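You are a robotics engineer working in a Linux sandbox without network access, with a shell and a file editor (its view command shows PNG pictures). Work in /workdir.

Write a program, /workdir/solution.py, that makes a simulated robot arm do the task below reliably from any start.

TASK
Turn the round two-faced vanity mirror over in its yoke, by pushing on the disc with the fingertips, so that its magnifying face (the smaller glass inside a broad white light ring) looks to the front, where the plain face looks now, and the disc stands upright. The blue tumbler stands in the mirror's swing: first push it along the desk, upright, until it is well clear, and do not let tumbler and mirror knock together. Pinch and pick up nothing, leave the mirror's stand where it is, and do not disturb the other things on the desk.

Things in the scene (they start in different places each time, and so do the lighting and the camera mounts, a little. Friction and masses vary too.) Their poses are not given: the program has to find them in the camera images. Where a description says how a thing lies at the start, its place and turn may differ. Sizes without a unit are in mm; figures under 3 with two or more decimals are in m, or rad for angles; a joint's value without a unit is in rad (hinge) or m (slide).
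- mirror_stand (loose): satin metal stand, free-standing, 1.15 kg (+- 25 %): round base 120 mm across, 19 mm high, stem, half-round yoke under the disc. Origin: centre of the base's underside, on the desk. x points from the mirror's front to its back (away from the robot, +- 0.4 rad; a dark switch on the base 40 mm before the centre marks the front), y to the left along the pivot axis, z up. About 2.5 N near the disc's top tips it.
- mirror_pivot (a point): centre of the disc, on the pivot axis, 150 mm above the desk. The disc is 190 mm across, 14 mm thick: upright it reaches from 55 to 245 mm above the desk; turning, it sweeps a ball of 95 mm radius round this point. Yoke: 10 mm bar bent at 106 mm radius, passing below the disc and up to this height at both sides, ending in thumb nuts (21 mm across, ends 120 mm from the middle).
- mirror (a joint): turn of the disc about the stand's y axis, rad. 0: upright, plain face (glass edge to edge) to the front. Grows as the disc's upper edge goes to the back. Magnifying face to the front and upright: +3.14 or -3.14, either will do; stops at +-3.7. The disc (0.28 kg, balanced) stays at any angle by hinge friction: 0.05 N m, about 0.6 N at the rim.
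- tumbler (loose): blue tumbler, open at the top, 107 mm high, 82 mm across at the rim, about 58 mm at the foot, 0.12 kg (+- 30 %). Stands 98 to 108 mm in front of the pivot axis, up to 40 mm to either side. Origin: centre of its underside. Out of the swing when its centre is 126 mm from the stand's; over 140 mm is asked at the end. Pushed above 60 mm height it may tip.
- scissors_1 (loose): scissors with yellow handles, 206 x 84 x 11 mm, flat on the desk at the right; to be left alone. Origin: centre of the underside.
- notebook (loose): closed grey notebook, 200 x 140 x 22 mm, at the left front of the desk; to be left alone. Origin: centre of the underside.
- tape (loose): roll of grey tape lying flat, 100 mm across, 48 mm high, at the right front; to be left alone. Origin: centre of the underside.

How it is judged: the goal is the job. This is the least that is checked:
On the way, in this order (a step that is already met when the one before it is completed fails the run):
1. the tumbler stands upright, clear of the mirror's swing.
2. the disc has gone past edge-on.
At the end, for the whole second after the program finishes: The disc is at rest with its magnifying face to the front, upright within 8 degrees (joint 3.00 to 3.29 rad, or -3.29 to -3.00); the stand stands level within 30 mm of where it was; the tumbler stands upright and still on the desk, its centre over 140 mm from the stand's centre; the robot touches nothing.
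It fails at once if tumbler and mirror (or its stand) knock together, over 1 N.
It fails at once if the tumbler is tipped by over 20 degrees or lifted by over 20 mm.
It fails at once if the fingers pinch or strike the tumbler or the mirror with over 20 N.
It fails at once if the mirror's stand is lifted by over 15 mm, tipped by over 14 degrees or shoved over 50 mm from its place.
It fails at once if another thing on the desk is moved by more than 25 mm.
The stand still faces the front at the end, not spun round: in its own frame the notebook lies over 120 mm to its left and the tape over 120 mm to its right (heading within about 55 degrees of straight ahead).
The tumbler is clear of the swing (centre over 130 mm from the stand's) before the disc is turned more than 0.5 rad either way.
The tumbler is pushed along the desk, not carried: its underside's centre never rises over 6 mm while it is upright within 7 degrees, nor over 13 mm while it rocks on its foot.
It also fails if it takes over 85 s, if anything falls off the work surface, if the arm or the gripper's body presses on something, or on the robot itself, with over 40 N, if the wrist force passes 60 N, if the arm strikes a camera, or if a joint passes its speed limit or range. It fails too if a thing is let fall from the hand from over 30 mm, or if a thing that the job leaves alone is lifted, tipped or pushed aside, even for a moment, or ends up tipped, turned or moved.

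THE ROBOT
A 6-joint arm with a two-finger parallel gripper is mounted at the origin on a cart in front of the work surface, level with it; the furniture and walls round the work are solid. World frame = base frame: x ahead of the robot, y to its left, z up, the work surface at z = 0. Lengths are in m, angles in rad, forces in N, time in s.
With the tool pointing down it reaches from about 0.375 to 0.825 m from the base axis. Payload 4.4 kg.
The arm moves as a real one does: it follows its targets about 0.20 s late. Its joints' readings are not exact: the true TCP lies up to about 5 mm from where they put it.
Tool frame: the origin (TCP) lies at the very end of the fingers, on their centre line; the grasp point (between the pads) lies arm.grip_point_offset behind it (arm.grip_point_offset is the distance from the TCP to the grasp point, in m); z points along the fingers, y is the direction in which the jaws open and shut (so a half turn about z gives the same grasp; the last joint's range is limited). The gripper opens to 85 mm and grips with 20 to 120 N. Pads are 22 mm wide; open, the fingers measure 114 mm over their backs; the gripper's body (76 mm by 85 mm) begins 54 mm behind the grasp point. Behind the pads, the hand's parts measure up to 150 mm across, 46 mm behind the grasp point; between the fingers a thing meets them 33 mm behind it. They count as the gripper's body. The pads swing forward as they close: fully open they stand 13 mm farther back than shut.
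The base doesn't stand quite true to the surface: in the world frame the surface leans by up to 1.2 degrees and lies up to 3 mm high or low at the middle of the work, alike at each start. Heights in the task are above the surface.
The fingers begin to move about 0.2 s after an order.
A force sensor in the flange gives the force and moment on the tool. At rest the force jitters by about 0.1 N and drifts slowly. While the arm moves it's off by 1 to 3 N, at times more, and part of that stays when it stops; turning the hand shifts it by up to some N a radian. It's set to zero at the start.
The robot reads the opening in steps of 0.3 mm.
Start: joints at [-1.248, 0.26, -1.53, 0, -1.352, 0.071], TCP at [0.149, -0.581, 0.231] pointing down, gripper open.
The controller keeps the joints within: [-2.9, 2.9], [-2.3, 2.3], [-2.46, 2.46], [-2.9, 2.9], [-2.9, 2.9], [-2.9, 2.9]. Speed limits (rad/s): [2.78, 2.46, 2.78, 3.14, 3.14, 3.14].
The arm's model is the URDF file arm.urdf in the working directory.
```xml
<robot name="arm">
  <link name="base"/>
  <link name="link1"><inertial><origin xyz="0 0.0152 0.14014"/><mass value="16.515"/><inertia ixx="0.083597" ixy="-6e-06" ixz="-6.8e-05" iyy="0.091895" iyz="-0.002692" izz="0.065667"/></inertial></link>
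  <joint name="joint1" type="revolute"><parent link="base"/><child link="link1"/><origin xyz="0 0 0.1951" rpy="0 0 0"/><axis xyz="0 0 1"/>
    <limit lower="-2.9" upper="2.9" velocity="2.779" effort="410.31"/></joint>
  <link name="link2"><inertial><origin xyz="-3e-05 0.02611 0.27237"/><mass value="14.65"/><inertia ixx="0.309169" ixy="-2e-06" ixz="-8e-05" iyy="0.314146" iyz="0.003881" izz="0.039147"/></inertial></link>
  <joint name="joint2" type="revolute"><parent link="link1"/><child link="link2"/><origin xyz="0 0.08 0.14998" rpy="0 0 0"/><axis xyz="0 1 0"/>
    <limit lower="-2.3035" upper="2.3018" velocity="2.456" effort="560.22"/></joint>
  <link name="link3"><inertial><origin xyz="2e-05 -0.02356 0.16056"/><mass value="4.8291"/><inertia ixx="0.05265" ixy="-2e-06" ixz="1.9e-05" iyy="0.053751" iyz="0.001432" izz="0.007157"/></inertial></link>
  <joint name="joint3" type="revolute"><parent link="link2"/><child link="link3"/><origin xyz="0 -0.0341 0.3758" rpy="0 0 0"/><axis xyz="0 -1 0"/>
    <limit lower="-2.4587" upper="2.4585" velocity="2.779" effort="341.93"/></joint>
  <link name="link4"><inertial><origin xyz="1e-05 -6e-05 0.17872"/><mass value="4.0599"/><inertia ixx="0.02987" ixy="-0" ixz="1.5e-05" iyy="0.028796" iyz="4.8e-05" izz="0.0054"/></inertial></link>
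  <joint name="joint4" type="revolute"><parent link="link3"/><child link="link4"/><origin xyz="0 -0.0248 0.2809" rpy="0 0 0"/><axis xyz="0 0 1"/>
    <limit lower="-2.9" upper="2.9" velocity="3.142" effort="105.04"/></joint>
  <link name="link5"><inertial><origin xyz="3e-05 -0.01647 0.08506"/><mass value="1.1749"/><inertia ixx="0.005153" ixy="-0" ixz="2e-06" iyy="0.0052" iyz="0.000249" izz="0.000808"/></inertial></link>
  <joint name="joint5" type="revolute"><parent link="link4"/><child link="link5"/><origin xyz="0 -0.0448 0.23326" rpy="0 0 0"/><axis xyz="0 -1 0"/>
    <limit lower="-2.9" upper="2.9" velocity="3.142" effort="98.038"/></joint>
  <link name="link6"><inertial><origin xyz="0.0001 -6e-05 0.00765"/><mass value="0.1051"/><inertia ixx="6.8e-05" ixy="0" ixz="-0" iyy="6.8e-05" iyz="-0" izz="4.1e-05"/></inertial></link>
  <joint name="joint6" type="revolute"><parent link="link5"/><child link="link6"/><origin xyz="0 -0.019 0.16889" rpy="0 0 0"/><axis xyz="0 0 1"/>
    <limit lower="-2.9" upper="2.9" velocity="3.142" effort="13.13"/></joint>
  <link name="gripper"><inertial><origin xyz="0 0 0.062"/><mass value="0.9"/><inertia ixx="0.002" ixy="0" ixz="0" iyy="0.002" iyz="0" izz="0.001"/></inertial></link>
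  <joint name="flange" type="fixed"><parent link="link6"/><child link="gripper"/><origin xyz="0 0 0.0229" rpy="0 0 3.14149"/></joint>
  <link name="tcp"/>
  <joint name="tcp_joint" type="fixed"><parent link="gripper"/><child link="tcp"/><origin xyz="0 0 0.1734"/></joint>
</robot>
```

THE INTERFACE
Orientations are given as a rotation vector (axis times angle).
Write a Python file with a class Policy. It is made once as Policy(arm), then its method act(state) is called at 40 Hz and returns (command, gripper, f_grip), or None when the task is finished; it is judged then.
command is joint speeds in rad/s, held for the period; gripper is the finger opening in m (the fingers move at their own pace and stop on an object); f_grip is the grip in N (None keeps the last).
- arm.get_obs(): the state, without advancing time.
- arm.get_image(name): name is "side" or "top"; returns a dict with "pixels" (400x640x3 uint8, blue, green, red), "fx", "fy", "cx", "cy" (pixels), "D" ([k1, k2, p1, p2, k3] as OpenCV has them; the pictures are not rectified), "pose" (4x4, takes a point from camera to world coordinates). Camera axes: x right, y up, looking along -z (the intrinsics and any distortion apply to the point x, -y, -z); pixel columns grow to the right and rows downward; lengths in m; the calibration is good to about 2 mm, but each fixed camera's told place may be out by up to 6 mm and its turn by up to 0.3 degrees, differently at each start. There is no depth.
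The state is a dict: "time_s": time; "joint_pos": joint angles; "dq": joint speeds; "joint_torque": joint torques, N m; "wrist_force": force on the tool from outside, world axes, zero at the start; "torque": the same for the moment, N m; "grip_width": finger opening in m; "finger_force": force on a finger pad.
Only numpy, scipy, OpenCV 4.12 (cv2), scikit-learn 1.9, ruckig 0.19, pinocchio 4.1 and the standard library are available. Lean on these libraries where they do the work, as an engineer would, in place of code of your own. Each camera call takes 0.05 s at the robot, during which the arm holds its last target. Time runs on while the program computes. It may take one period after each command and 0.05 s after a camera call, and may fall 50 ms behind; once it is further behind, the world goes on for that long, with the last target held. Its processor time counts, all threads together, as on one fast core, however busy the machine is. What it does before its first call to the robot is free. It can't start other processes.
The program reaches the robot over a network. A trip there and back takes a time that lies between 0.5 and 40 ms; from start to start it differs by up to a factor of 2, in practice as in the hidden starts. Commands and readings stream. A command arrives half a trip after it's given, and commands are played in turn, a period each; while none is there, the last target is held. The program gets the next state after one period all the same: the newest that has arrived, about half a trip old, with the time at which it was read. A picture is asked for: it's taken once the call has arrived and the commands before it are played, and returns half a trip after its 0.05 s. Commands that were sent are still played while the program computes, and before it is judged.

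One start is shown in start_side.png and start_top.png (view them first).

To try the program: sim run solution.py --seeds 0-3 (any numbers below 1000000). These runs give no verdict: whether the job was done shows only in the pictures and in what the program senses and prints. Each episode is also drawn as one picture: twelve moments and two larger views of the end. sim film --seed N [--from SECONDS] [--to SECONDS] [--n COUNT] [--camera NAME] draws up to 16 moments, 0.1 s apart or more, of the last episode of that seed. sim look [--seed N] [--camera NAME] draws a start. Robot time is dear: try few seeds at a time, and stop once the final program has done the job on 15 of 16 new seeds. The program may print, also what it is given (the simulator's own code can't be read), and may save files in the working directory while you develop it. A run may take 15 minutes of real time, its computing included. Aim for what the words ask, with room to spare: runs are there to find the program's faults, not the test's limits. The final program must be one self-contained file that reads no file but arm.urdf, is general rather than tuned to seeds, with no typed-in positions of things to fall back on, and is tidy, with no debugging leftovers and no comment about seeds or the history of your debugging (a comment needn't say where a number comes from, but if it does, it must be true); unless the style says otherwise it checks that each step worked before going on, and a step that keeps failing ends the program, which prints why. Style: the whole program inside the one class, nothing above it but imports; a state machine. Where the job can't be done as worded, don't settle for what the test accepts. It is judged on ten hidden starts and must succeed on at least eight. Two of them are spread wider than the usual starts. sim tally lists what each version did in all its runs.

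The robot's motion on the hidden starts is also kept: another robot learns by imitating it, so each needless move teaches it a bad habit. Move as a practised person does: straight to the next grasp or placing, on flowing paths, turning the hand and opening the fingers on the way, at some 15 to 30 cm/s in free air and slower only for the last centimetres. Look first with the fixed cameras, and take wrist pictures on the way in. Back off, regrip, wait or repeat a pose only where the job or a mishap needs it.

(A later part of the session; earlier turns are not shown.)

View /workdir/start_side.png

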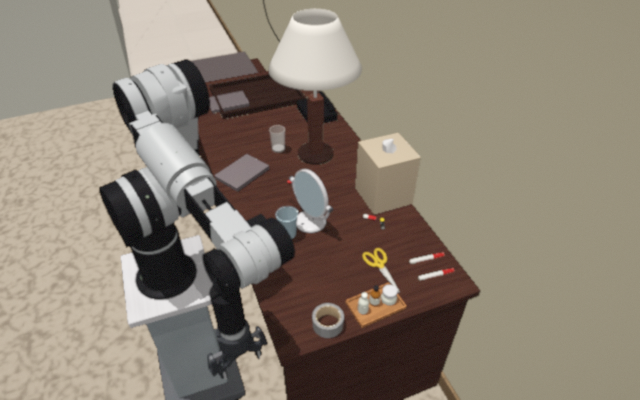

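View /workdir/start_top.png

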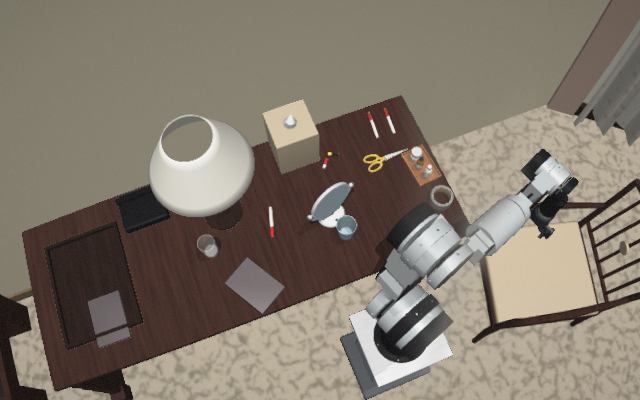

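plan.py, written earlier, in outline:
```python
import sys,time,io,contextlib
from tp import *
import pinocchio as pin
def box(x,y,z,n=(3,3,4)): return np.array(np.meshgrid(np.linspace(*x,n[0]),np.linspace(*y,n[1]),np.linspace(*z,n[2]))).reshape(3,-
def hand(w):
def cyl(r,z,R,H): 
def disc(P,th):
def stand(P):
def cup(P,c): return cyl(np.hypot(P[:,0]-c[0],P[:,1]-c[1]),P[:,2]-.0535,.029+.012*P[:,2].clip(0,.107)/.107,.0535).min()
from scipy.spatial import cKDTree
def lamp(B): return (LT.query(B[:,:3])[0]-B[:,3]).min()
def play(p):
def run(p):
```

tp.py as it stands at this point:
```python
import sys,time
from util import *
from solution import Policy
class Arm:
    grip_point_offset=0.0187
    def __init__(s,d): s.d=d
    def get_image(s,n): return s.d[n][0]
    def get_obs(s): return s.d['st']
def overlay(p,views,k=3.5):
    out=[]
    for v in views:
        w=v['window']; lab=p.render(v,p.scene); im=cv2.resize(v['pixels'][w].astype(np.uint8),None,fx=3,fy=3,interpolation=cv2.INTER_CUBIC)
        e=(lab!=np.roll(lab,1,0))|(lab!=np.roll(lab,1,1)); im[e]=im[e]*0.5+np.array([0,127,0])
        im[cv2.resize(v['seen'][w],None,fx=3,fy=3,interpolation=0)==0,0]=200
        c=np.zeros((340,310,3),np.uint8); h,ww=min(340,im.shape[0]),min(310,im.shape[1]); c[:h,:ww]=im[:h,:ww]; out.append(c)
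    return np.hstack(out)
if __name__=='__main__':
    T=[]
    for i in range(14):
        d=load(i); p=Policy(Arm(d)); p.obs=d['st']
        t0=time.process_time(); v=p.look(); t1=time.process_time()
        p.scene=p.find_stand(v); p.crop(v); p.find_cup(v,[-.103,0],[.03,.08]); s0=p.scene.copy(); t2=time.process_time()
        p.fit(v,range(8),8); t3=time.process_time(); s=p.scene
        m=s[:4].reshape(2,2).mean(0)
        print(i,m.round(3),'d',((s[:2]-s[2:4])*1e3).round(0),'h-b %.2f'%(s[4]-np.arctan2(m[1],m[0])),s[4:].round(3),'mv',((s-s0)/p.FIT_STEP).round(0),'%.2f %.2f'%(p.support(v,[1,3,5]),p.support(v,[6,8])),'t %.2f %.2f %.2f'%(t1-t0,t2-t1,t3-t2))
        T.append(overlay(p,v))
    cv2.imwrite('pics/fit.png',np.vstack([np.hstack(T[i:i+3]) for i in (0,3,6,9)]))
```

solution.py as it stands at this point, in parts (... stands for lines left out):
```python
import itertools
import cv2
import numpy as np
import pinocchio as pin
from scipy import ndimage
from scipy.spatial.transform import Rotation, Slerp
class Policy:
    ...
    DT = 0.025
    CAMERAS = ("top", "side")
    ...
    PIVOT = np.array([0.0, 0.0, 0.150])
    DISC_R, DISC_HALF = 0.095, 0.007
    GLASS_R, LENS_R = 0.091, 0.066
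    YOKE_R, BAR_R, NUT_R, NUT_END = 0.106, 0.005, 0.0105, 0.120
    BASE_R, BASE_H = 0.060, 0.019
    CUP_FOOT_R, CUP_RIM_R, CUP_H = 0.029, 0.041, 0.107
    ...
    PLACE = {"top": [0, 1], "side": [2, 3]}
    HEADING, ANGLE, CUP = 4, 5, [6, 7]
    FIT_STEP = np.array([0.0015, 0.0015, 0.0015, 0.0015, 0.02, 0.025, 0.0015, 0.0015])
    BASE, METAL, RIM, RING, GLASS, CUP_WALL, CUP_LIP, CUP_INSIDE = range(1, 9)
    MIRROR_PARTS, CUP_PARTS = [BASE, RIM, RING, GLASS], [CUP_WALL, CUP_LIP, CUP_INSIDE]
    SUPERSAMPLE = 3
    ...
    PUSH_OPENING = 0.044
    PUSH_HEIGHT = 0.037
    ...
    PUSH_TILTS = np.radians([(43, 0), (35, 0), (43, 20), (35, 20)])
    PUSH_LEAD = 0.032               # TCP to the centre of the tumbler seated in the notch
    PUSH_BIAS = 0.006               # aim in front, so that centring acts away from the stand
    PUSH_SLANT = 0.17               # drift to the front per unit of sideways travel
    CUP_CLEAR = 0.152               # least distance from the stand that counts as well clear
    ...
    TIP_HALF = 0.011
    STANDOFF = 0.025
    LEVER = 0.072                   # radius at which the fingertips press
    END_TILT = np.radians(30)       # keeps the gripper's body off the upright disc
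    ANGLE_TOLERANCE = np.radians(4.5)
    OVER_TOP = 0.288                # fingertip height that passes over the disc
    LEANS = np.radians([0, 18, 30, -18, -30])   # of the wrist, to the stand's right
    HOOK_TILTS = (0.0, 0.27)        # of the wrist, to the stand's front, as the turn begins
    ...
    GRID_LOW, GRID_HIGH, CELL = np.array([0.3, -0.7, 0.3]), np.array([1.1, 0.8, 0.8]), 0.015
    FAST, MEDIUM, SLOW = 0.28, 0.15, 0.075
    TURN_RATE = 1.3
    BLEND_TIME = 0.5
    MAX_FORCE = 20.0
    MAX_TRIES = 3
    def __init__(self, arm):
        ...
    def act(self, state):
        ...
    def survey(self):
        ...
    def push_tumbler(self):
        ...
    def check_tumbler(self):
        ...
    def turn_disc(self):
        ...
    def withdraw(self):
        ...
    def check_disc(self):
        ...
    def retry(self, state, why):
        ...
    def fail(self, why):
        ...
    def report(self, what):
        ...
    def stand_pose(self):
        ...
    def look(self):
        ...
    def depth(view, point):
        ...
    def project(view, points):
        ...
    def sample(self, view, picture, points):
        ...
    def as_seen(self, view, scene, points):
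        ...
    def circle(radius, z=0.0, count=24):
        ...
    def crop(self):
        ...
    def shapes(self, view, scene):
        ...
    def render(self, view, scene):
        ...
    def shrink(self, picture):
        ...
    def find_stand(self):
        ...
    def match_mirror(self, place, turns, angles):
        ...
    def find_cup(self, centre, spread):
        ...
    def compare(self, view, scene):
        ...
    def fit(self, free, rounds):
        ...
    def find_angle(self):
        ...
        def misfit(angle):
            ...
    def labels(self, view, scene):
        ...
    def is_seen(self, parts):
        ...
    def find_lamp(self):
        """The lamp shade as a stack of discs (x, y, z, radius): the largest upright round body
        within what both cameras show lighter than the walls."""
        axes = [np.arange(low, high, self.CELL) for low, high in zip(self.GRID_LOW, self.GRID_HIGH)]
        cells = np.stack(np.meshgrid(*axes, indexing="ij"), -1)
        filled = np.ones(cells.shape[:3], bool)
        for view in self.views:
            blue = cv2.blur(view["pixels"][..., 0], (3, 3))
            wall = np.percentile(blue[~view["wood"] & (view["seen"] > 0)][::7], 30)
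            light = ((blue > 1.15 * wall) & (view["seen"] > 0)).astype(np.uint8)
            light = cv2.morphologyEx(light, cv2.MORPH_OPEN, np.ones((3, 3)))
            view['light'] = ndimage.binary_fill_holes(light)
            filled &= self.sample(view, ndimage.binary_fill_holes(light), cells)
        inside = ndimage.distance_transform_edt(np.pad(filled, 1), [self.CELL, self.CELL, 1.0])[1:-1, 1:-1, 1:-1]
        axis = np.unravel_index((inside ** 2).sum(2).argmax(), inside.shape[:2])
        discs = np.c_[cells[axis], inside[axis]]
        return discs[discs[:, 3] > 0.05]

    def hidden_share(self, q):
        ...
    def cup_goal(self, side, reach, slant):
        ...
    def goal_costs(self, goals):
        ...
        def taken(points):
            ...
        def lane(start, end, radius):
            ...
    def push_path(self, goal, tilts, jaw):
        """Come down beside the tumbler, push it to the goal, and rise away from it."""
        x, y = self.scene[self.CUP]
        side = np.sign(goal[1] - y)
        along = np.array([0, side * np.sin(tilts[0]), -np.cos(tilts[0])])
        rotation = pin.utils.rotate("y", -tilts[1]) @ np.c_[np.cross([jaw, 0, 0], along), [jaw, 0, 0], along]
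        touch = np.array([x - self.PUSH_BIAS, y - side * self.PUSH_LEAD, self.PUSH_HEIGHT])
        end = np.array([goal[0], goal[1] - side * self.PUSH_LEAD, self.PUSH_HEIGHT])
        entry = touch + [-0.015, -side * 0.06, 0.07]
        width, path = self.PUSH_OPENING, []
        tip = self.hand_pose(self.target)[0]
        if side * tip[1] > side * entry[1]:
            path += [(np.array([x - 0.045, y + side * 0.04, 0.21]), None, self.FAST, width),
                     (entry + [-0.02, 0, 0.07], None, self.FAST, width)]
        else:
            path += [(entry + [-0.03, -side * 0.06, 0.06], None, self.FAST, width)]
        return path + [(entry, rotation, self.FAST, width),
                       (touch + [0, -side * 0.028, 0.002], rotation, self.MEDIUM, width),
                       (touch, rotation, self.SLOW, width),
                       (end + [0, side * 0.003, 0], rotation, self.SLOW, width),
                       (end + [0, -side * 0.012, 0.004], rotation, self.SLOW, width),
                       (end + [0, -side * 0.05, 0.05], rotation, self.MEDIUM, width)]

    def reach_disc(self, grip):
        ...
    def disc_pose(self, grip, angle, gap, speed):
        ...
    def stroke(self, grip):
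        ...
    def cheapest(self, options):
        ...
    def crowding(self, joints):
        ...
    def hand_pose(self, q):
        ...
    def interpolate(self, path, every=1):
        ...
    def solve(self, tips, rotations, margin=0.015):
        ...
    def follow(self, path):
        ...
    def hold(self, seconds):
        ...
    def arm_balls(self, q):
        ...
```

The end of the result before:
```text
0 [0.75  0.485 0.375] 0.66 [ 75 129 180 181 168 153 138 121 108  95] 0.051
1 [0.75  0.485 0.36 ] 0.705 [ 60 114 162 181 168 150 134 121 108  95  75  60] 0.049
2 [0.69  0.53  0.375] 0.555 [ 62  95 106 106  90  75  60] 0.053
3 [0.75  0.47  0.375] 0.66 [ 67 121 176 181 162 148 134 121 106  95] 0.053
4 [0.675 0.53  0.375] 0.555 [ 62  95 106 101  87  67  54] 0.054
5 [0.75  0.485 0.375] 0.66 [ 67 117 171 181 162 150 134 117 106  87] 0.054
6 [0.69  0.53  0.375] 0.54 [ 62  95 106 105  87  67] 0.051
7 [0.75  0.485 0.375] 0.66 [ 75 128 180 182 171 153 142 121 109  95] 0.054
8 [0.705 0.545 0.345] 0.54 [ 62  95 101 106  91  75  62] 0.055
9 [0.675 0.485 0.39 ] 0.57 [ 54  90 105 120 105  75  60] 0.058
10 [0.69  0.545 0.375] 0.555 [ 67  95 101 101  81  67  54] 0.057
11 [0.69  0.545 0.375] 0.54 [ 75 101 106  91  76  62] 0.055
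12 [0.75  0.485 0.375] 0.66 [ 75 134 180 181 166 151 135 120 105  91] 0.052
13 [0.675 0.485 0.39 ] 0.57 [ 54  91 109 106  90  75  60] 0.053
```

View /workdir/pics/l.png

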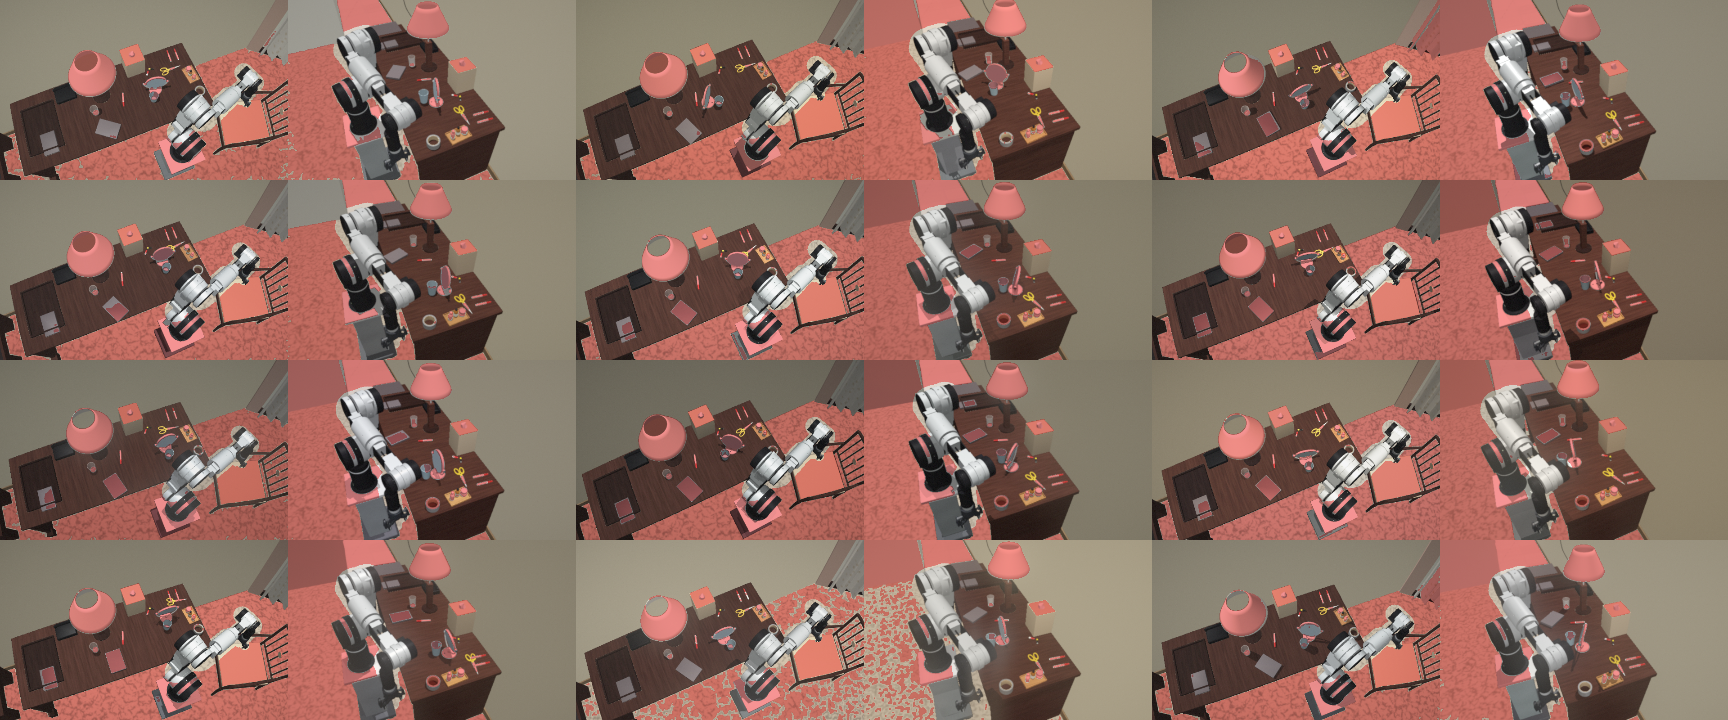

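```bash
cd /workdir; python - <<'E'
s=open('solution.py').read()
s=s.replace('''            view['light'] = ndimage.binary_fill_holes(light)
            filled &= self.sample(view, ndimage.binary_fill_holes(light), cells)
''','''            outline = np.zeros_like(light)
            for blob in cv2.findContours(light, cv2.RETR_EXTERNAL, cv2.CHAIN_APPROX_SIMPLE)[0]:
                hull = cv2.convexHull(blob)
                if 2000 < cv2.contourArea(hull) < 15000:    # neither small things nor the floor
                    cv2.fillConvexPoly(outline, hull, 1)
            filled &= self.sample(view, outline, cells) > 0
''')
open('solution.py','w').write(s)
E
export OMP_NUM_THREADS=1
python - <<'E'
from plan import *
for i in range(14):
    d=load(i); p=Policy(Arm(d)); p.look(); t=time.process_time(); L=p.find_lamp(); t=time.process_time()-t
    print(i,L[0,:3].round(3),L[-1,2].round(3),(L[::2,3]*1e3).round().astype(int),round(t,3))
E
python plan.py real ; python plan.py 100 > o.txt; grep -E 'NO|side -1|lamp. (-|[0-4]?[0-9] )|(cup|discA|discB|stand) (-|[0-6]( |$))|v 2' o.txt
```

```text
0 [0.75  0.485 0.36 ] 0.66 [ 54 105 159 181 180 165 148 134 117 105  62] 0.039
1 [0.75  0.485 0.36 ] 0.705 [ 64 117 168 181 168 154 138 121 108  95  75  60] 0.042
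2 [0.75  0.485 0.375] 0.675 [ 62 114 168 171 162 154 138 129 114 101  54] 0.033
3 [0.75  0.47  0.375] 0.66 [ 76 127 176 181 168 154 138 121 106  95] 0.037
4 [0.75  0.485 0.36 ] 0.66 [ 60 109 159 181 170 154 138 127 108  95  75] 0.037
5 [0.75  0.485 0.375] 0.66 [ 67 121 176 181 162 150 134 121 106  87] 0.038
6 [0.765 0.485 0.36 ] 0.66 [ 54 105 157 186 171 159 138 127 106  95  75] 0.038
7 [0.75  0.485 0.375] 0.66 [ 75 128 180 186 171 157 142 128 114  95] 0.038
8 [0.75  0.485 0.36 ] 0.66 [ 75 117 170 181 171 157 138 120 105  75  60] 0.036
9 [0.75  0.485 0.375] 0.66 [ 76 128 175 181 166 153 136 121 109  95] 0.04
10 [0.75  0.485 0.375] 0.66 [ 64 121 170 182 165 150 121 105  90  62] 0.04
11 [0.735 0.485 0.375] 0.66 [ 62 114 159 168 159 142 129 114  90  75] 0.035
12 [0.75  0.485 0.36 ] 0.66 [ 54 108 162 186 171 157 148 134 114 101  75] 0.038
13 [0.75  0.485 0.375] 0.66 [ 67 121 176 186 171 157 142 128 114  96] 0.038
0 [ 0.62 -0.01 -0.23  0.08  0.03] side +1 lean  30 0.00 T 7.3 3.2 1.2 th -3.14 v 1.05 q5 0.57 q3 -2.19 hid 0.05 cpu 0.21 0.02 cup 14 discA 25 discB 13 lamp0 354 lamp1 300 stand 15 tipcup 17
1 [ 0.56  0.23  0.93  0.05 -0.01] side +1 lean  18 0.27 T 8.4 3.3 1.2 th -3.15 v 0.99 q5 0.98 q3 -1.85 hid 0.03 cpu 0.27 0.02 cup 14 discA 18 discB 13 lamp0 136 lamp1 76 stand 23 tipcup 19
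2 [ 0.56  0.07  0.07 -0.07  0.02] side +1 lean  18 0.00 T 7.5 3.1 1.4 th -3.14 v 1.12 q5 0.52 q3 -2.29 hid 0.00 cpu 0.24 0.02 cup 13 discA 25 discB 13 lamp0 312 lamp1 213 stand 18 tipcup 19
3 [ 0.66 -0.12 -0.14  0.15 -0.01] side +1 lean   0 0.00 T 7.5 3.3 1.4 th -3.14 v 1.09 q5 0.37 q3 -2.11 hid 0.08 cpu 0.20 0.02 cup 14 discA 24 discB 13 lamp0 448 lamp1 255 stand 26 tipcup 18
4 [ 0.62 -0.09 -0.47  0.23 -0.01] side +1 lean  30 0.00 T 7.7 3.4 1.4 th -3.15 v 1.14 q5 0.46 q3 -2.22 hid 0.00 cpu 0.23 0.02 cup 14 discA 22 discB 13 lamp0 412 lamp1 384 stand 18 tipcup 19
5 [ 0.67 -0.05 -0.21 -0.19 -0.01] side +1 lean  18 0.00 T 7.7 3.0 1.4 th -3.14 v 1.11 q5 0.45 q3 -2.05 hid 0.05 cpu 0.20 0.02 cup 13 discA 24 discB 13 lamp0 372 lamp1 299 stand 23 tipcup 18
6 [ 0.59 -0.13  0.02  0.12  0.01] side +1 lean   0 0.00 T 7.2 3.3 1.4 th -3.14 v 1.02 q5 0.42 q3 -2.25 hid 0.08 cpu 0.18 0.02 cup 13 discA 23 discB 13 lamp0 458 lamp1 275 stand 16 tipcup 18
7 [ 0.61 -0.05 -0.78  0.19  0.03] side +1 lean   0 0.00 T 7.6 3.4 1.4 th -3.15 v 1.07 q5 0.65 q3 -2.34 hid 0.02 cpu 0.25 0.02 cup 13 discA 24 discB 13 lamp0 340 lamp1 154 stand 19 tipcup 18
8 [ 0.52  0.03 -0.25 -0.15 -0.01] side +1 lean -18 0.00 T 7.8 3.1 1.4 th -3.14 v 0.88 q5 0.76 q3 -2.37 hid 0.02 cpu 0.23 0.02 cup 13 discA 24 discB 13 lamp0 368 lamp1 113 stand 18 tipcup 17
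9 [ 0.7  -0.15 -0.02 -0.21  0.03] side +1 lean   0 0.00 T 7.1 3.0 1.4 th -3.14 v 0.96 q5 0.44 q3 -1.97 hid 0.12 cpu 0.19 0.02 cup 14 discA 23 discB 13 lamp0 420 lamp1 279 stand 16 tipcup 18
10 [ 0.55  0.07 -0.06  0.   -0.03] side +1 lean  18 0.00 T 8.0 3.2 1.2 th -3.14 v 1.28 q5 0.42 q3 -2.39 hid 0.07 cpu 0.23 0.02 cup 13 discA 25 discB 13 lamp0 324 lamp1 221 stand 23 tipcup 17
11 [ 0.55 -0.01 -0.55  0.19  0.03] side +1 lean   0 0.00 T 7.6 3.4 1.5 th -3.14 v 0.94 q5 0.59 q3 -2.35 hid 0.00 cpu 0.22 0.02 cup 14 discA 24 discB 13 lamp0 352 lamp1 174 stand 24 tipcup 18
12 [ 0.64  0.06 -0.54  0.24 -0.02] side +1 lean   0 0.00 T 8.4 3.4 1.4 th -3.15 v 1.07 q5 0.63 q3 -2.20 hid 0.05 cpu 0.28 0.02 cup 14 discA 23 discB 13 lamp0 254 lamp1 133 stand 26 tipcup 18
13 [ 0.72  0.09 -0.01  0.26  0.04] side +1 lean  18 0.00 T 7.8 3.4 1.4 th -3.14 v 1.34 q5 0.47 q3 -1.95 hid 0.08 cpu 0.24 0.02 cup 13 discA 21 discB 13 lamp0 247 lamp1 171 stand 21 tipcup 18
3 [ 0.56 -0.   -0.8  -0.25  0.01] side -1 lean -30 0.00 T 8.7 3.0 1.4 th -3.14 v 0.98 q5 1.28 q3 -2.07 hid 0.03 cpu 0.23 0.02 cup 3 discA 23 discB 13 lamp0 -58 lamp1 20 stand 18 tipcup 15
15 [ 0.72  0.25 -0.49  0.24  0.04] side +1 lean  18 0.00 T 8.4 3.4 1.4 th -3.14 v 1.64 q5 0.40 q3 -2.11 hid 0.03 cpu 0.24 0.02 cup 14 discA 13 discB 13 lamp0 51 lamp1 35 stand 13 tipcup 18
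19 [ 0.68  0.04  0.79 -0.29 -0.04] side -1 lean   0 0.00 T 8.0 3.0 1.4 th -3.15 v 1.55 q5 0.58 q3 -2.33 hid 0.03 cpu 0.25 0.02 cup 14 discA 8 discB 13 lamp0 228 lamp1 142 stand 14 tipcup 18
25 [ 0.48 -0.03 -0.78  0.1   0.02] side -1 lean -18 0.27 T 8.8 3.3 1.2 th -3.14 v 0.94 q5 1.03 q3 -2.19 hid 0.02 cpu 0.22 0.02 cup 3 discA 17 discB 13 lamp0 3 lamp1 132 stand 23 tipcup 16
26 [ 0.73 -0.14  0.43 -0.29 -0.01] side -1 lean   0 0.00 T 8.1 3.0 1.5 th -3.15 v 1.33 q5 0.67 q3 -2.13 hid 0.07 cpu 0.26 0.02 cup 14 discA 20 discB 13 lamp0 229 lamp1 200 stand 21 tipcup 18
35 [ 0.53 -0.02 -0.78  0.15 -0.01] side -1 lean -30 0.00 T 8.8 3.3 1.4 th -3.15 v 0.91 q5 1.23 q3 -2.14 hid 0.03 cpu 0.24 0.02 cup 3 discA 24 discB 13 lamp0 -14 lamp1 50 stand 18 tipcup 15
36 [ 0.71  0.02  0.73  0.18 -0.03] side -1 lean   0 0.00 T 8.2 3.3 1.4 th -3.14 v 1.48 q5 0.60 q3 -2.24 hid 0.03 cpu 0.26 0.02 cup 14 discA 18 discB 13 lamp0 212 lamp1 89 stand 14 tipcup 18
40 [ 0.53  0.25  0.96 -0.01  0.01] side +1 lean   0 0.00 T 8.3 3.2 1.4 th -3.14 v 0.82 q5 0.61 q3 -2.15 hid 0.03 cpu 0.24 0.02 cup 14 discA 25 discB 13 lamp0 111 lamp1 48 stand 17 tipcup 17
69 [ 0.74  0.19  0.73  0.26 -0.01] side -1 lean  18 0.27 T 11.4 3.5 1.2 th -3.14 v 2.20 q5 0.76 q3 -2.17 hid 0.03 cpu 0.26 0.02 cup 13 discA 14 discB 10 lamp0 109 lamp1 47 stand 18 tipcup 18
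84 [ 0.48  0.03 -0.48  0.31  0.04] side -1 lean -18 0.00 T 9.3 3.5 1.4 th -3.14 v 1.00 q5 0.93 q3 -2.31 hid 0.00 cpu 0.27 0.02 cup 10 discA 21 discB 13 lamp0 44 lamp1 101 stand 23 tipcup 17
88 [ 0.67  0.03  0.89  0.18 -0.02] side -1 lean   0 0.00 T 8.2 3.3 1.4 th -3.14 v 1.18 q5 0.43 q3 -2.37 hid 0.05 cpu 0.28 0.02 cup 7 discA 20 discB 13 lamp0 238 lamp1 80 stand 16 tipcup 18
```

```bash
cd /workdir; python - <<'E'
s=open('solution.py').read()
a=s.index("        if side * tip[1] > side * entry[1]:"); b=s.index("                       (touch + [0, -side * 0.028")
s=s[:a]+'''        if side * tip[1] > side * entry[1]:
            # Cross over the tumbler with the wrist low and to the front.
            crossing = pin.utils.rotate("y", -0.35) @ rotation
            path += [(np.array([x - 0.04, y + side * 0.08, 0.17]), None, self.FAST, width),
                     (np.array([x - 0.04, y - side * 0.06, 0.15]), crossing, self.FAST, width),
                     (entry + [-0.01, -side * 0.005, 0], None, self.FAST, width)]
        else:
            path += [(entry + [-0.03, -side * 0.06, 0.06], None, self.FAST, width),
                     (entry, rotation, self.FAST, width)]
        return path + ['''+s[b:].lstrip()
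open('solution.py','w').write(s)
E
export OMP_NUM_THREADS=1;  python plan.py 100 > o.txt; grep -E 'NO|side -1|lamp. (-|[0-4]?[0-9] )|(cup|discA|discB|stand) (-|[0-6]( |$))|v 2' o.txt
cat > mk.py <<'E'
# development copy of the program that also records what it senses
s=open('solution.py').read()
s+='''
import pickle, os, time
_P=Policy
class Policy(_P):
    def __init__(s,arm):
        super().__init__(arm); s.log=[]; s.shots=[]
    def look(s):
        super().look()
        s.shots.append(dict(st=s.arm.get_obs(),state=s.state,scene=None if s.scene is None else s.scene.copy(),**{v['name']:[{k:(v[k].astype(np.uint8) if k=='pixels' else v[k]) for k in ('pixels','fx','fy','cx','cy','D','pose')}] for v in s.views}))
    def act(s,st):
        r=super().act(st)
        s.log.append((st,s.target.copy(),s.state))
        if r is None:
            f='/workdir/data/run_%04d_%04d.pkl'%(s.shots[0]['top'][0]['pose'][2,3]*1e5%1e4,s.shots[0]['side'][0]['pose'][2,3]*1e5%1e4)
            pickle.dump(dict(log=s.log,shots=s.shots,scene=s.scene,corr=s.correction,grip=s.grip),open(f,'wb')); print(f,s.state,s.grip)
        return r
'''
open('dev.py','w').write(s)
E
python mk.py; sim run dev.py --seeds 0-1
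```

```text
3 [ 0.56 -0.   -0.8  -0.25  0.01] side -1 lean -18 0.00 T 8.9 3.0 1.2 th -3.14 v 0.96 q5 1.07 q3 -2.17 hid 0.03 cpu 0.25 0.02 cup 10 discA 24 discB 13 lamp0 10 lamp1 10 stand 23 tipcup 16
15 [ 0.72  0.25 -0.49  0.24  0.04] side +1 lean  18 0.00 T 8.4 3.4 1.4 th -3.14 v 1.64 q5 0.40 q3 -2.11 hid 0.03 cpu 0.25 0.02 cup 14 discA 13 discB 13 lamp0 51 lamp1 35 stand 13 tipcup 18
25 [ 0.48 -0.03 -0.78  0.1   0.02] side -1 lean -18 0.00 T 8.7 3.3 1.2 th -3.14 v 1.07 q5 1.03 q3 -2.28 hid 0.03 cpu 0.22 0.02 cup 10 discA 25 discB 13 lamp0 58 lamp1 81 stand 23 tipcup 15
26 [ 0.73 -0.14  0.43 -0.29 -0.01] side -1 lean   0 0.00 T 8.1 3.0 1.5 th -3.15 v 1.60 q5 0.51 q3 -2.39 hid 0.07 cpu 0.25 0.02 cup 14 discA 20 discB 13 lamp0 257 lamp1 200 stand 21 tipcup 18
35 [ 0.53 -0.02 -0.78  0.15 -0.01] side -1 lean   0 0.00 T 8.3 3.3 1.4 th -3.15 v 1.04 q5 0.72 q3 -2.34 hid 0.00 cpu 0.24 0.02 cup 10 discA 24 discB 13 lamp0 47 lamp1 52 stand 31 tipcup 15
36 [ 0.71  0.02  0.73  0.18 -0.03] side -1 lean   0 0.00 T 8.2 3.3 1.4 th -3.14 v 1.39 q5 0.42 q3 -2.41 hid 0.03 cpu 0.28 0.02 cup 7 discA 19 discB 13 lamp0 230 lamp1 89 stand 15 tipcup 17
40 [ 0.53  0.25  0.96 -0.01  0.01] side +1 lean   0 0.00 T 8.3 3.2 1.4 th -3.14 v 0.82 q5 0.61 q3 -2.15 hid 0.03 cpu 0.24 0.02 cup 14 discA 25 discB 13 lamp0 111 lamp1 48 stand 17 tipcup 17
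69 [ 0.74  0.19  0.73  0.26 -0.01] side +1 lean  18 0.27 T 8.9 3.5 1.2 th -3.14 v 1.47 q5 0.98 q3 -1.61 hid 0.03 cpu 0.25 0.02 cup 6 discA 14 discB 10 lamp0 113 lamp1 47 stand 22 tipcup 18
84 [ 0.48  0.03 -0.48  0.31  0.04] side -1 lean -18 0.00 T 9.2 3.5 1.4 th -3.14 v 1.03 q5 0.93 q3 -2.31 hid 0.00 cpu 0.22 0.02 cup 14 discA 20 discB 13 lamp0 50 lamp1 90 stand 23 tipcup 18
seed 0: ran (14.17 s, 0.69 s of it while the program computed)
  peaks (forces smoothed over 0.04 s; joint_speed as a share of its limit): {'wrist_N': 1.52, 'joint_speed': 0.32}
  printed:
    seen 2290 1.0
    seen 931 0.9967776584317938
      0.0 s found: stand (0.618, -0.006) heading -0.23, disc 0.075 rad, tumbler [-0.1    0.032] from the stand
    seen 952 0.9968487394957983
      8.0 s pushed: stand (0.618, -0.006) heading -0.23, disc 0.075 rad, tumbler [-0.119  0.114] from the stand
    miss [-0.002   0.0056]
     12.6 s turned: stand (0.616, -0.006) heading -0.23, disc -3.141 rad, tumbler [-0.119  0.117] from the stand
    seen 2033 1.0
    seen 476 0.9957983193277311
    /workdir/data/run_3823_0637.pkl done (np.float64(0.5235987755982988), 0.0, -1)
seed 1: ran (15.37 s, 0.72 s of it while the program computed)
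  peaks (forces smoothed over 0.04 s; joint_speed as a share of its limit): {'wrist_N': 1.17, 'joint_speed': 0.3}
  printed:
    seen 2589 1.0
    seen 952 0.9989495798319328
      0.0 s found: stand (0.562, 0.224) heading 0.93, disc 0.049 rad, tumbler [-0.106 -0.005] from the stand
    seen 951 0.9989484752891693
      9.1 s pushed: stand (0.562, 0.224) heading 0.93, disc 0.049 rad, tumbler [-0.129  0.112] from the stand
    miss [-0.0044  0.0079]
     13.8 s turned: stand (0.560, 0.222) heading 0.92, disc -3.175 rad, tumbler [-0.129  0.114] from the stand
    seen 1672 1.0
    seen 951 1.0
    /workdir/data/run_3368_2969.pkl done (np.float64(0.3141592653589793), 0.27, -1)
seed 0 drawn, picture: /workdir/pics/film_16_0.png
seed 1 drawn, picture: /workdir/pics/film_16_1.png
2 run
```

View /workdir/pics/film_16_0.png

View /workdir/pics/film_16_1.png

```bash
cd /workdir; cat > rv.py <<'E'
from tp import *
import glob,os,io,contextlib
def shots(f):
    r=pickle.load(open(f,'rb')); T=[]
    for k,sh in enumerate(r['shots'][1:],1):
        p=Policy(Arm(sh)); p.look(); p.scene=(r['shots'][k+1]['scene'] if k+1<len(r['shots']) else r['scene']).copy(); p.crop(); T.append(overlay(p,p.views))
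    return r,T
if __name__=='__main__':
    fs=sorted(glob.glob('data/run_*'),key=os.path.getmtime)[-int(sys.argv[1]):]
    rows=[np.hstack(shots(f)[1][-2:]) for f in fs]
    cv2.imwrite('pics/rv.png',cv2.resize(np.vstack(rows),None,fx=1.5,fy=1.5,interpolation=cv2.INTER_CUBIC))
E
python rv.py 2; python - <<'E'
from rv import *
np.set_printoptions(precision=2,suppress=True,linewidth=150)
r=pickle.load(open('data/run_3823_0637.pkl','rb')); p=Policy(None); p.scene=r['shots'][1]['scene']
for st,t,s in r['log'][::8]: print('%.2f'%st['time_s'],s[:9],(p.hand_pose(t)[0]*1e3).round(1),(p.hand_pose(st['joint_pos'])[0]*1e3).round(1),st['wrist_force'],'%.3f %.1f'%(st['grip_width'],st['finger_force']))
E
```

View /workdir/pics/rv.png

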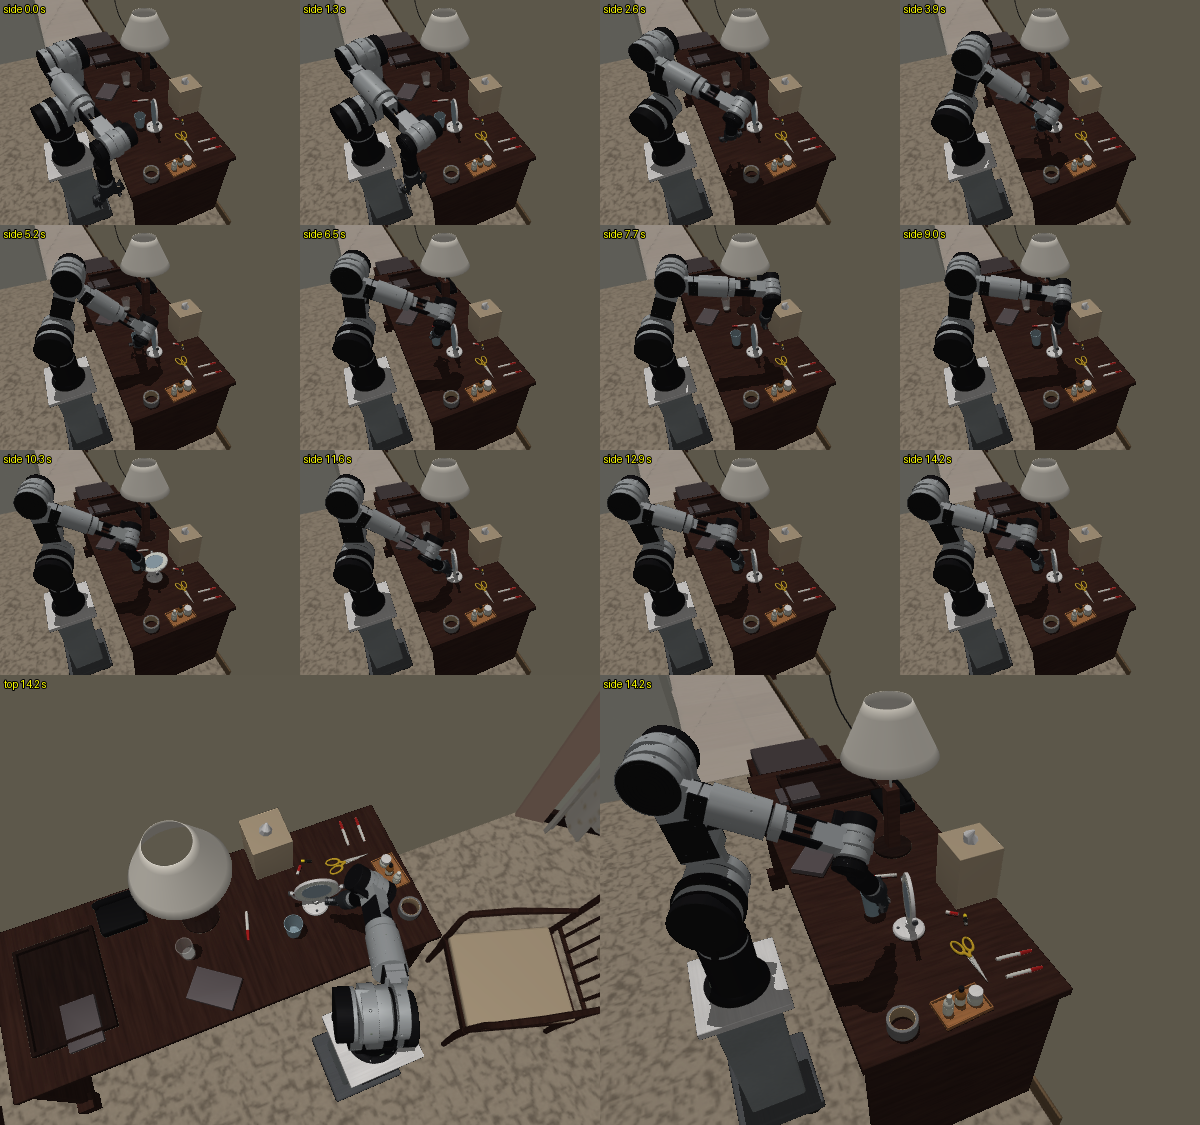

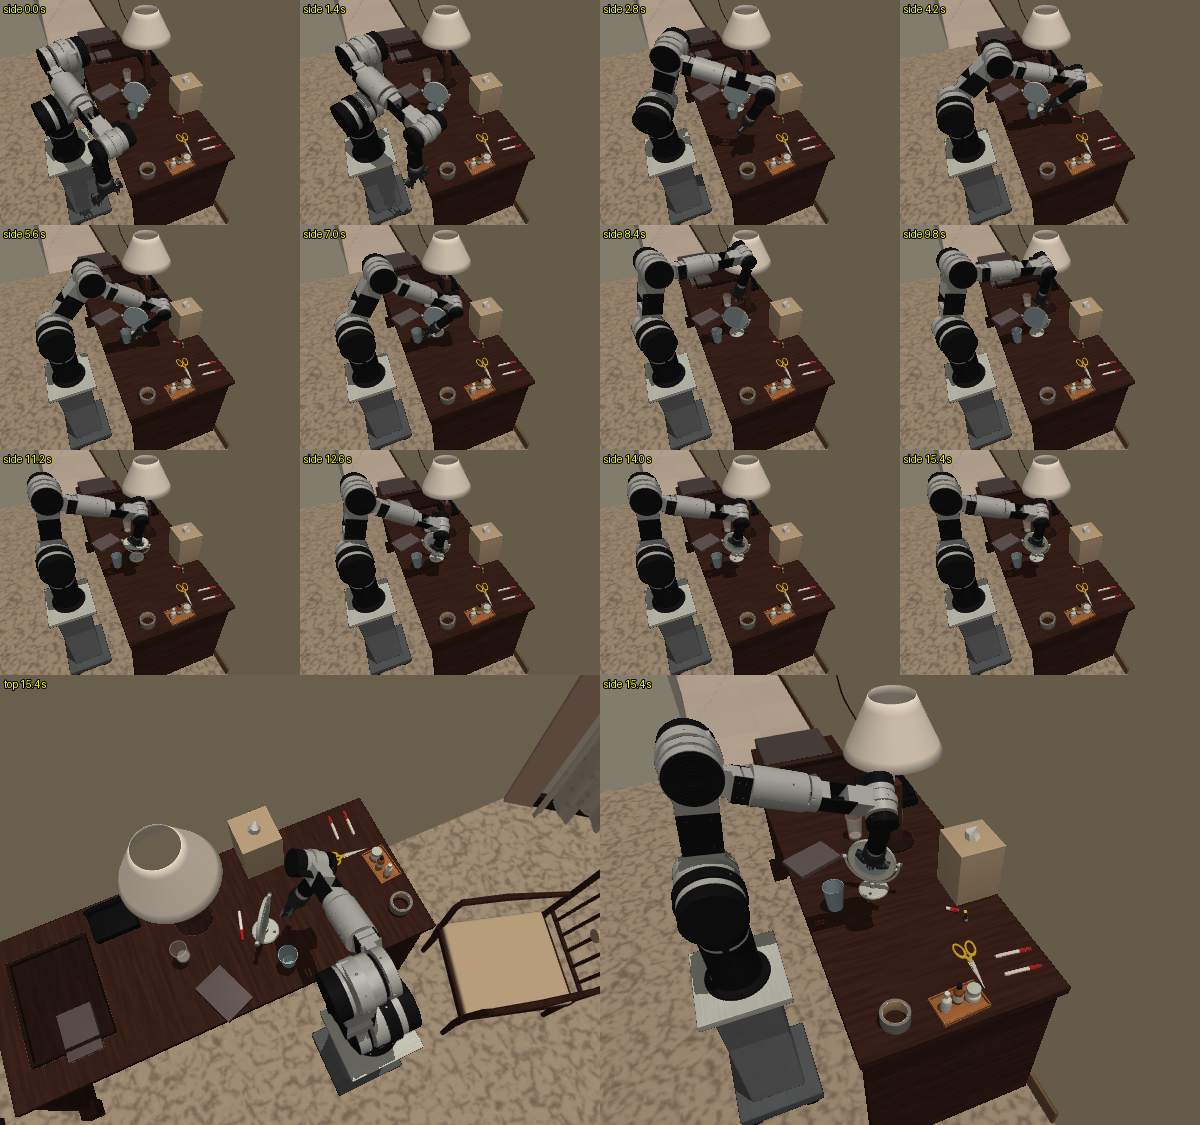

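```text
0.00 check_tum [-322.4 -667.9  230.7] [-322.4 -667.9  230.7] [0. 0. 0.] 0.085 0.0
0.83 check_tum [-320.3 -661.1  229.9] [-322.4 -667.9  230.7] [ 0.02 -0.1   0.22] 0.085 0.0
1.03 check_tum [-307.8 -621.4  225.3] [-320.4 -663.   230. ] [-0.82 -0.37  1.2 ] 0.085 0.0
1.23 check_tum [-291.2 -568.4  219.1] [-308.  -623.7  224.4] [-0.31  0.08 -0.43] 0.062 0.0
1.43 check_tum [-274.6 -515.3  213. ] [-291.2 -573.5  220.6] [ 0.55 -1.53  0.16] 0.044 0.0
1.63 check_tum [-257.9 -462.1  206.8] [-274.5 -520.9  214.4] [ 0.46 -0.43  2.35] 0.044 0.0
1.83 check_tum [-241.3 -409.   200.6] [-257.8 -467.8  207.9] [ 0.33 -0.01  0.94] 0.044 0.0
2.03 check_tum [-224.7 -355.9  194.4] [-241.1 -414.7  201.7] [2.07 0.23 1.8 ] 0.044 0.0
2.23 check_tum [-208.  -302.8  188.2] [-224.4 -361.6  195.4] [0.57 0.28 2.09] 0.044 0.0
2.43 check_tum [-191.4 -249.7  182. ] [-208.2 -308.1  189.3] [ 1.47 -0.43  0.64] 0.044 0.0
2.63 check_tum [-174.7 -196.6  175.9] [-193.7 -253.6  184.5] [ 1.01 -1.12  2.27] 0.044 0.0
2.83 check_tum [-158.  -144.1  168.4] [-176.1 -201.1  180.9] [ 1.73 -0.    2.49] 0.044 0.0
3.03 check_tum [-140.3  -99.6  145.2] [-158.5 -149.4  173.9] [ 2.16 -2.21  4.96] 0.044 0.0
3.23 check_tum [-123.8  -66.1  110.3] [-140.1 -104.5  153.3] [ 2.36 -2.23  2.38] 0.044 0.0
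3.43 check_tum [-115.3  -48.4   81.5] [-127.1  -70.1  118.2] [ 1.66 -1.29  4.27] 0.044 0.0
3.63 check_tum [-109.5  -35.9   55.3] [-122.2  -49.    85.2] [ 0.88 -1.97  1.33] 0.044 0.0
3.83 check_tum [-106.2  -22.3   39.8] [-113.3  -35.9   59.8] [ 2.24 -2.29  3.79] 0.044 0.0
4.03 check_tum [-106.    -7.4   37.5] [-107.7  -22.8   41.9] [ 0.83 -1.46  3.18] 0.044 0.0
4.23 check_tum [-107.2    7.4   37. ] [-102.7   -8.9   39.1] [ 2.19 -3.13  3.62] 0.044 0.0
4.43 check_tum [-109.6   22.2   37. ] [-105.2    6.3   37.6] [ 1.5  -2.09  3.3 ] 0.044 0.2
4.63 check_tum [-112.   37.   37.] [-108.6   21.3   38. ] [ 2.16 -1.93  2.79] 0.044 0.2
4.83 check_tum [-114.5   51.8   37. ] [-110.9   36.1   37.8] [ 1.87 -2.49  2.64] 0.044 0.2
5.03 check_tum [-116.9   66.6   37. ] [-113.9   51.    37.3] [ 2.21 -2.79  3.09] 0.044 0.3
5.23 check_tum [-119.3   81.1   37. ] [-116.2   65.8   37.4] [ 2.23 -3.03  3.04] 0.044 0.2
5.43 check_tum [-120.8   84.1   38.8] [-118.8   79.6   37.6] [ 1.84 -2.15  2.57] 0.044 0.2
5.63 check_tum [-120.9   69.6   49.6] [-120.1   83.4   39.4] [ 1.07 -1.32  2.59] 0.044 0.2
5.83 check_tum [-120.9   50.8   71.8] [-120.4   72.1   49.6] [ 2.35 -1.98  2.16] 0.044 0.0
6.03 check_tum [-121.7   32.2  106.4] [-120.8   52.    71.8] [ 2.51 -1.72  3.12] 0.044 0.0
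6.23 check_tum [-123.3   14.4  157.5] [-127.8   34.   102.4] [-0.33 -1.95  2.67] 0.038 0.0
6.43 check_tum [-115.5    1.8  208.6] [-127.2   16.6  151.5] [-0.92 -1.25  1.88] 0.008 0.0
6.63 check_tum [-87.4  -0.  255.1] [-116.9    2.   204.5] [-1.76 -0.89  2.87] 0.000 0.0
6.83 check_tum [-45.4   0.  282. ] [-90.1  -3.4 253.5] [-1.78 -1.5   3.94] 0.000 0.0
7.03 check_tum [  9.1  -0.  286.1] [-48.7  -4.4 285.2] [-2.57 -2.16  3.68] 0.000 0.0
7.23 check_tum [ 46.8  -2.  278.3] [  2.3  -5.  290.3] [-4.22  1.    1.56] 0.000 0.0
7.43 check_tum [ 50.7  -7.8 251.8] [ 36.9  -6.8 279.2] [-4.89 -0.66  2.14] 0.000 0.0
7.63 check_tum [ 49.6 -13.3 226.2] [ 48.8  -9.4 259.9] [-5.16 -1.76  1.51] 0.000 0.0
7.83 check_tum [ 49.3 -15.  218.6] [ 49.2 -12.1 235.6] [-4.85 -1.05  1.5 ] 0.000 0.0
8.14 withdraw [ 49.2 -15.  218.5] [ 49.1 -15.1 219.1] [-5.05 -1.65  1.8 ] 0.000 0.0
8.34 withdraw [ 44.3 -15.  218.9] [ 49.5 -15.2 218.9] [-5.25 -1.81  2.48] 0.000 0.0
8.54 withdraw [ 30.6 -15.  219.9] [ 43.3 -15.1 214.5] [-4.3  -1.55  0.86] 0.000 0.0
8.74 withdraw [ 15.3 -15.  222. ] [ 31.1 -16.  218.2] [-4.   -1.87  1.36] 0.000 0.0
8.94 withdraw [ -3.8 -15.  223.3] [ 17.2 -16.8 222.7] [-4.92 -2.91  0.47] -0.000 0.3
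9.14 withdraw [-25.  -15.  219.2] [ -2.  -16.7 223.8] [-3.16 -1.82  1.41] 0.000 0.3
9.34 withdraw [-44.2 -15.  209.1] [-22.5 -16.6 221.8] [-3.02 -1.49  0.66] 0.000 0.3
9.54 withdraw [-59.4 -15.  193.6] [-41.5 -16.5 212.6] [-3.68 -1.81 -0.33] 0.000 0.3
9.74 withdraw [-69.4 -15.  174.4] [-56.9 -16.4 197.7] [-4.47 -1.75  0.98] 0.000 0.3
9.94 withdraw [-73.3 -15.  153.1] [-67.2 -16.2 179. ] [-4.91 -0.83  0.15] 0.000 0.4
10.14 withdraw [-70.9 -15.  131.5] [-71.6 -16.  157.9] [-5.   -0.44 -0.02] -0.000 0.4
10.34 withdraw [-62.5 -15.  111.5] [-69.1 -15.8 138. ] [-5.58 -1.48 -0.11] -0.000 0.4
10.54 withdraw [-48.7 -15.   94.9] [-60.1 -15.5 121.3] [-4.42 -1.22  0.98] -0.000 0.5
10.74 withdraw [-33.  -15.   83.9] [-47.5 -15.3 103.9] [-4.07 -1.6   0.81] -0.000 0.4
10.94 withdraw [-21.1 -15.   79. ] [-34.1 -15.4  90.6] [-4.13 -1.42 -0.32] -0.000 0.4
11.14 withdraw [-18.2 -15.   78. ] [-27.  -15.2  80.5] [-5.87 -0.9   0.14] -0.000 0.4
11.34 check_dis [-18.1 -15.   78. ] [-21.1 -15.1  77.8] [-5.11 -0.12 -1.8 ] 0.000 0.4
11.54 check_dis [-20.6 -16.5  80.6] [-18.2 -15.1  79. ] [-4.92 -0.63 -1.72] 0.000 0.4
11.74 check_dis [-35.3 -24.6  96.6] [-16.9 -17.9  81.5] [-3.22 -1.84 -1.62] 0.000 0.4
11.94 check_dis [-57.6 -29.9 132.5] [-33.  -24.6  95.8] [-2.65 -1.19 -2.01] 0.000 0.0
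12.14 check_dis [-75.7 -30.2 168.4] [-57.9 -26.9 129.3] [-3.63 -1.29 -2.05] 0.000 0.0
12.34 check_dis [-78.6 -30.2 174.2] [-70.  -28.7 166.2] [-3.99 -0.5   0.69] 0.000 0.0
12.54 check_dis [-78.6 -30.2 174.3] [-76.5 -30.  174. ] [-4.13 -0.71 -0.14] 0.000 0.0
```

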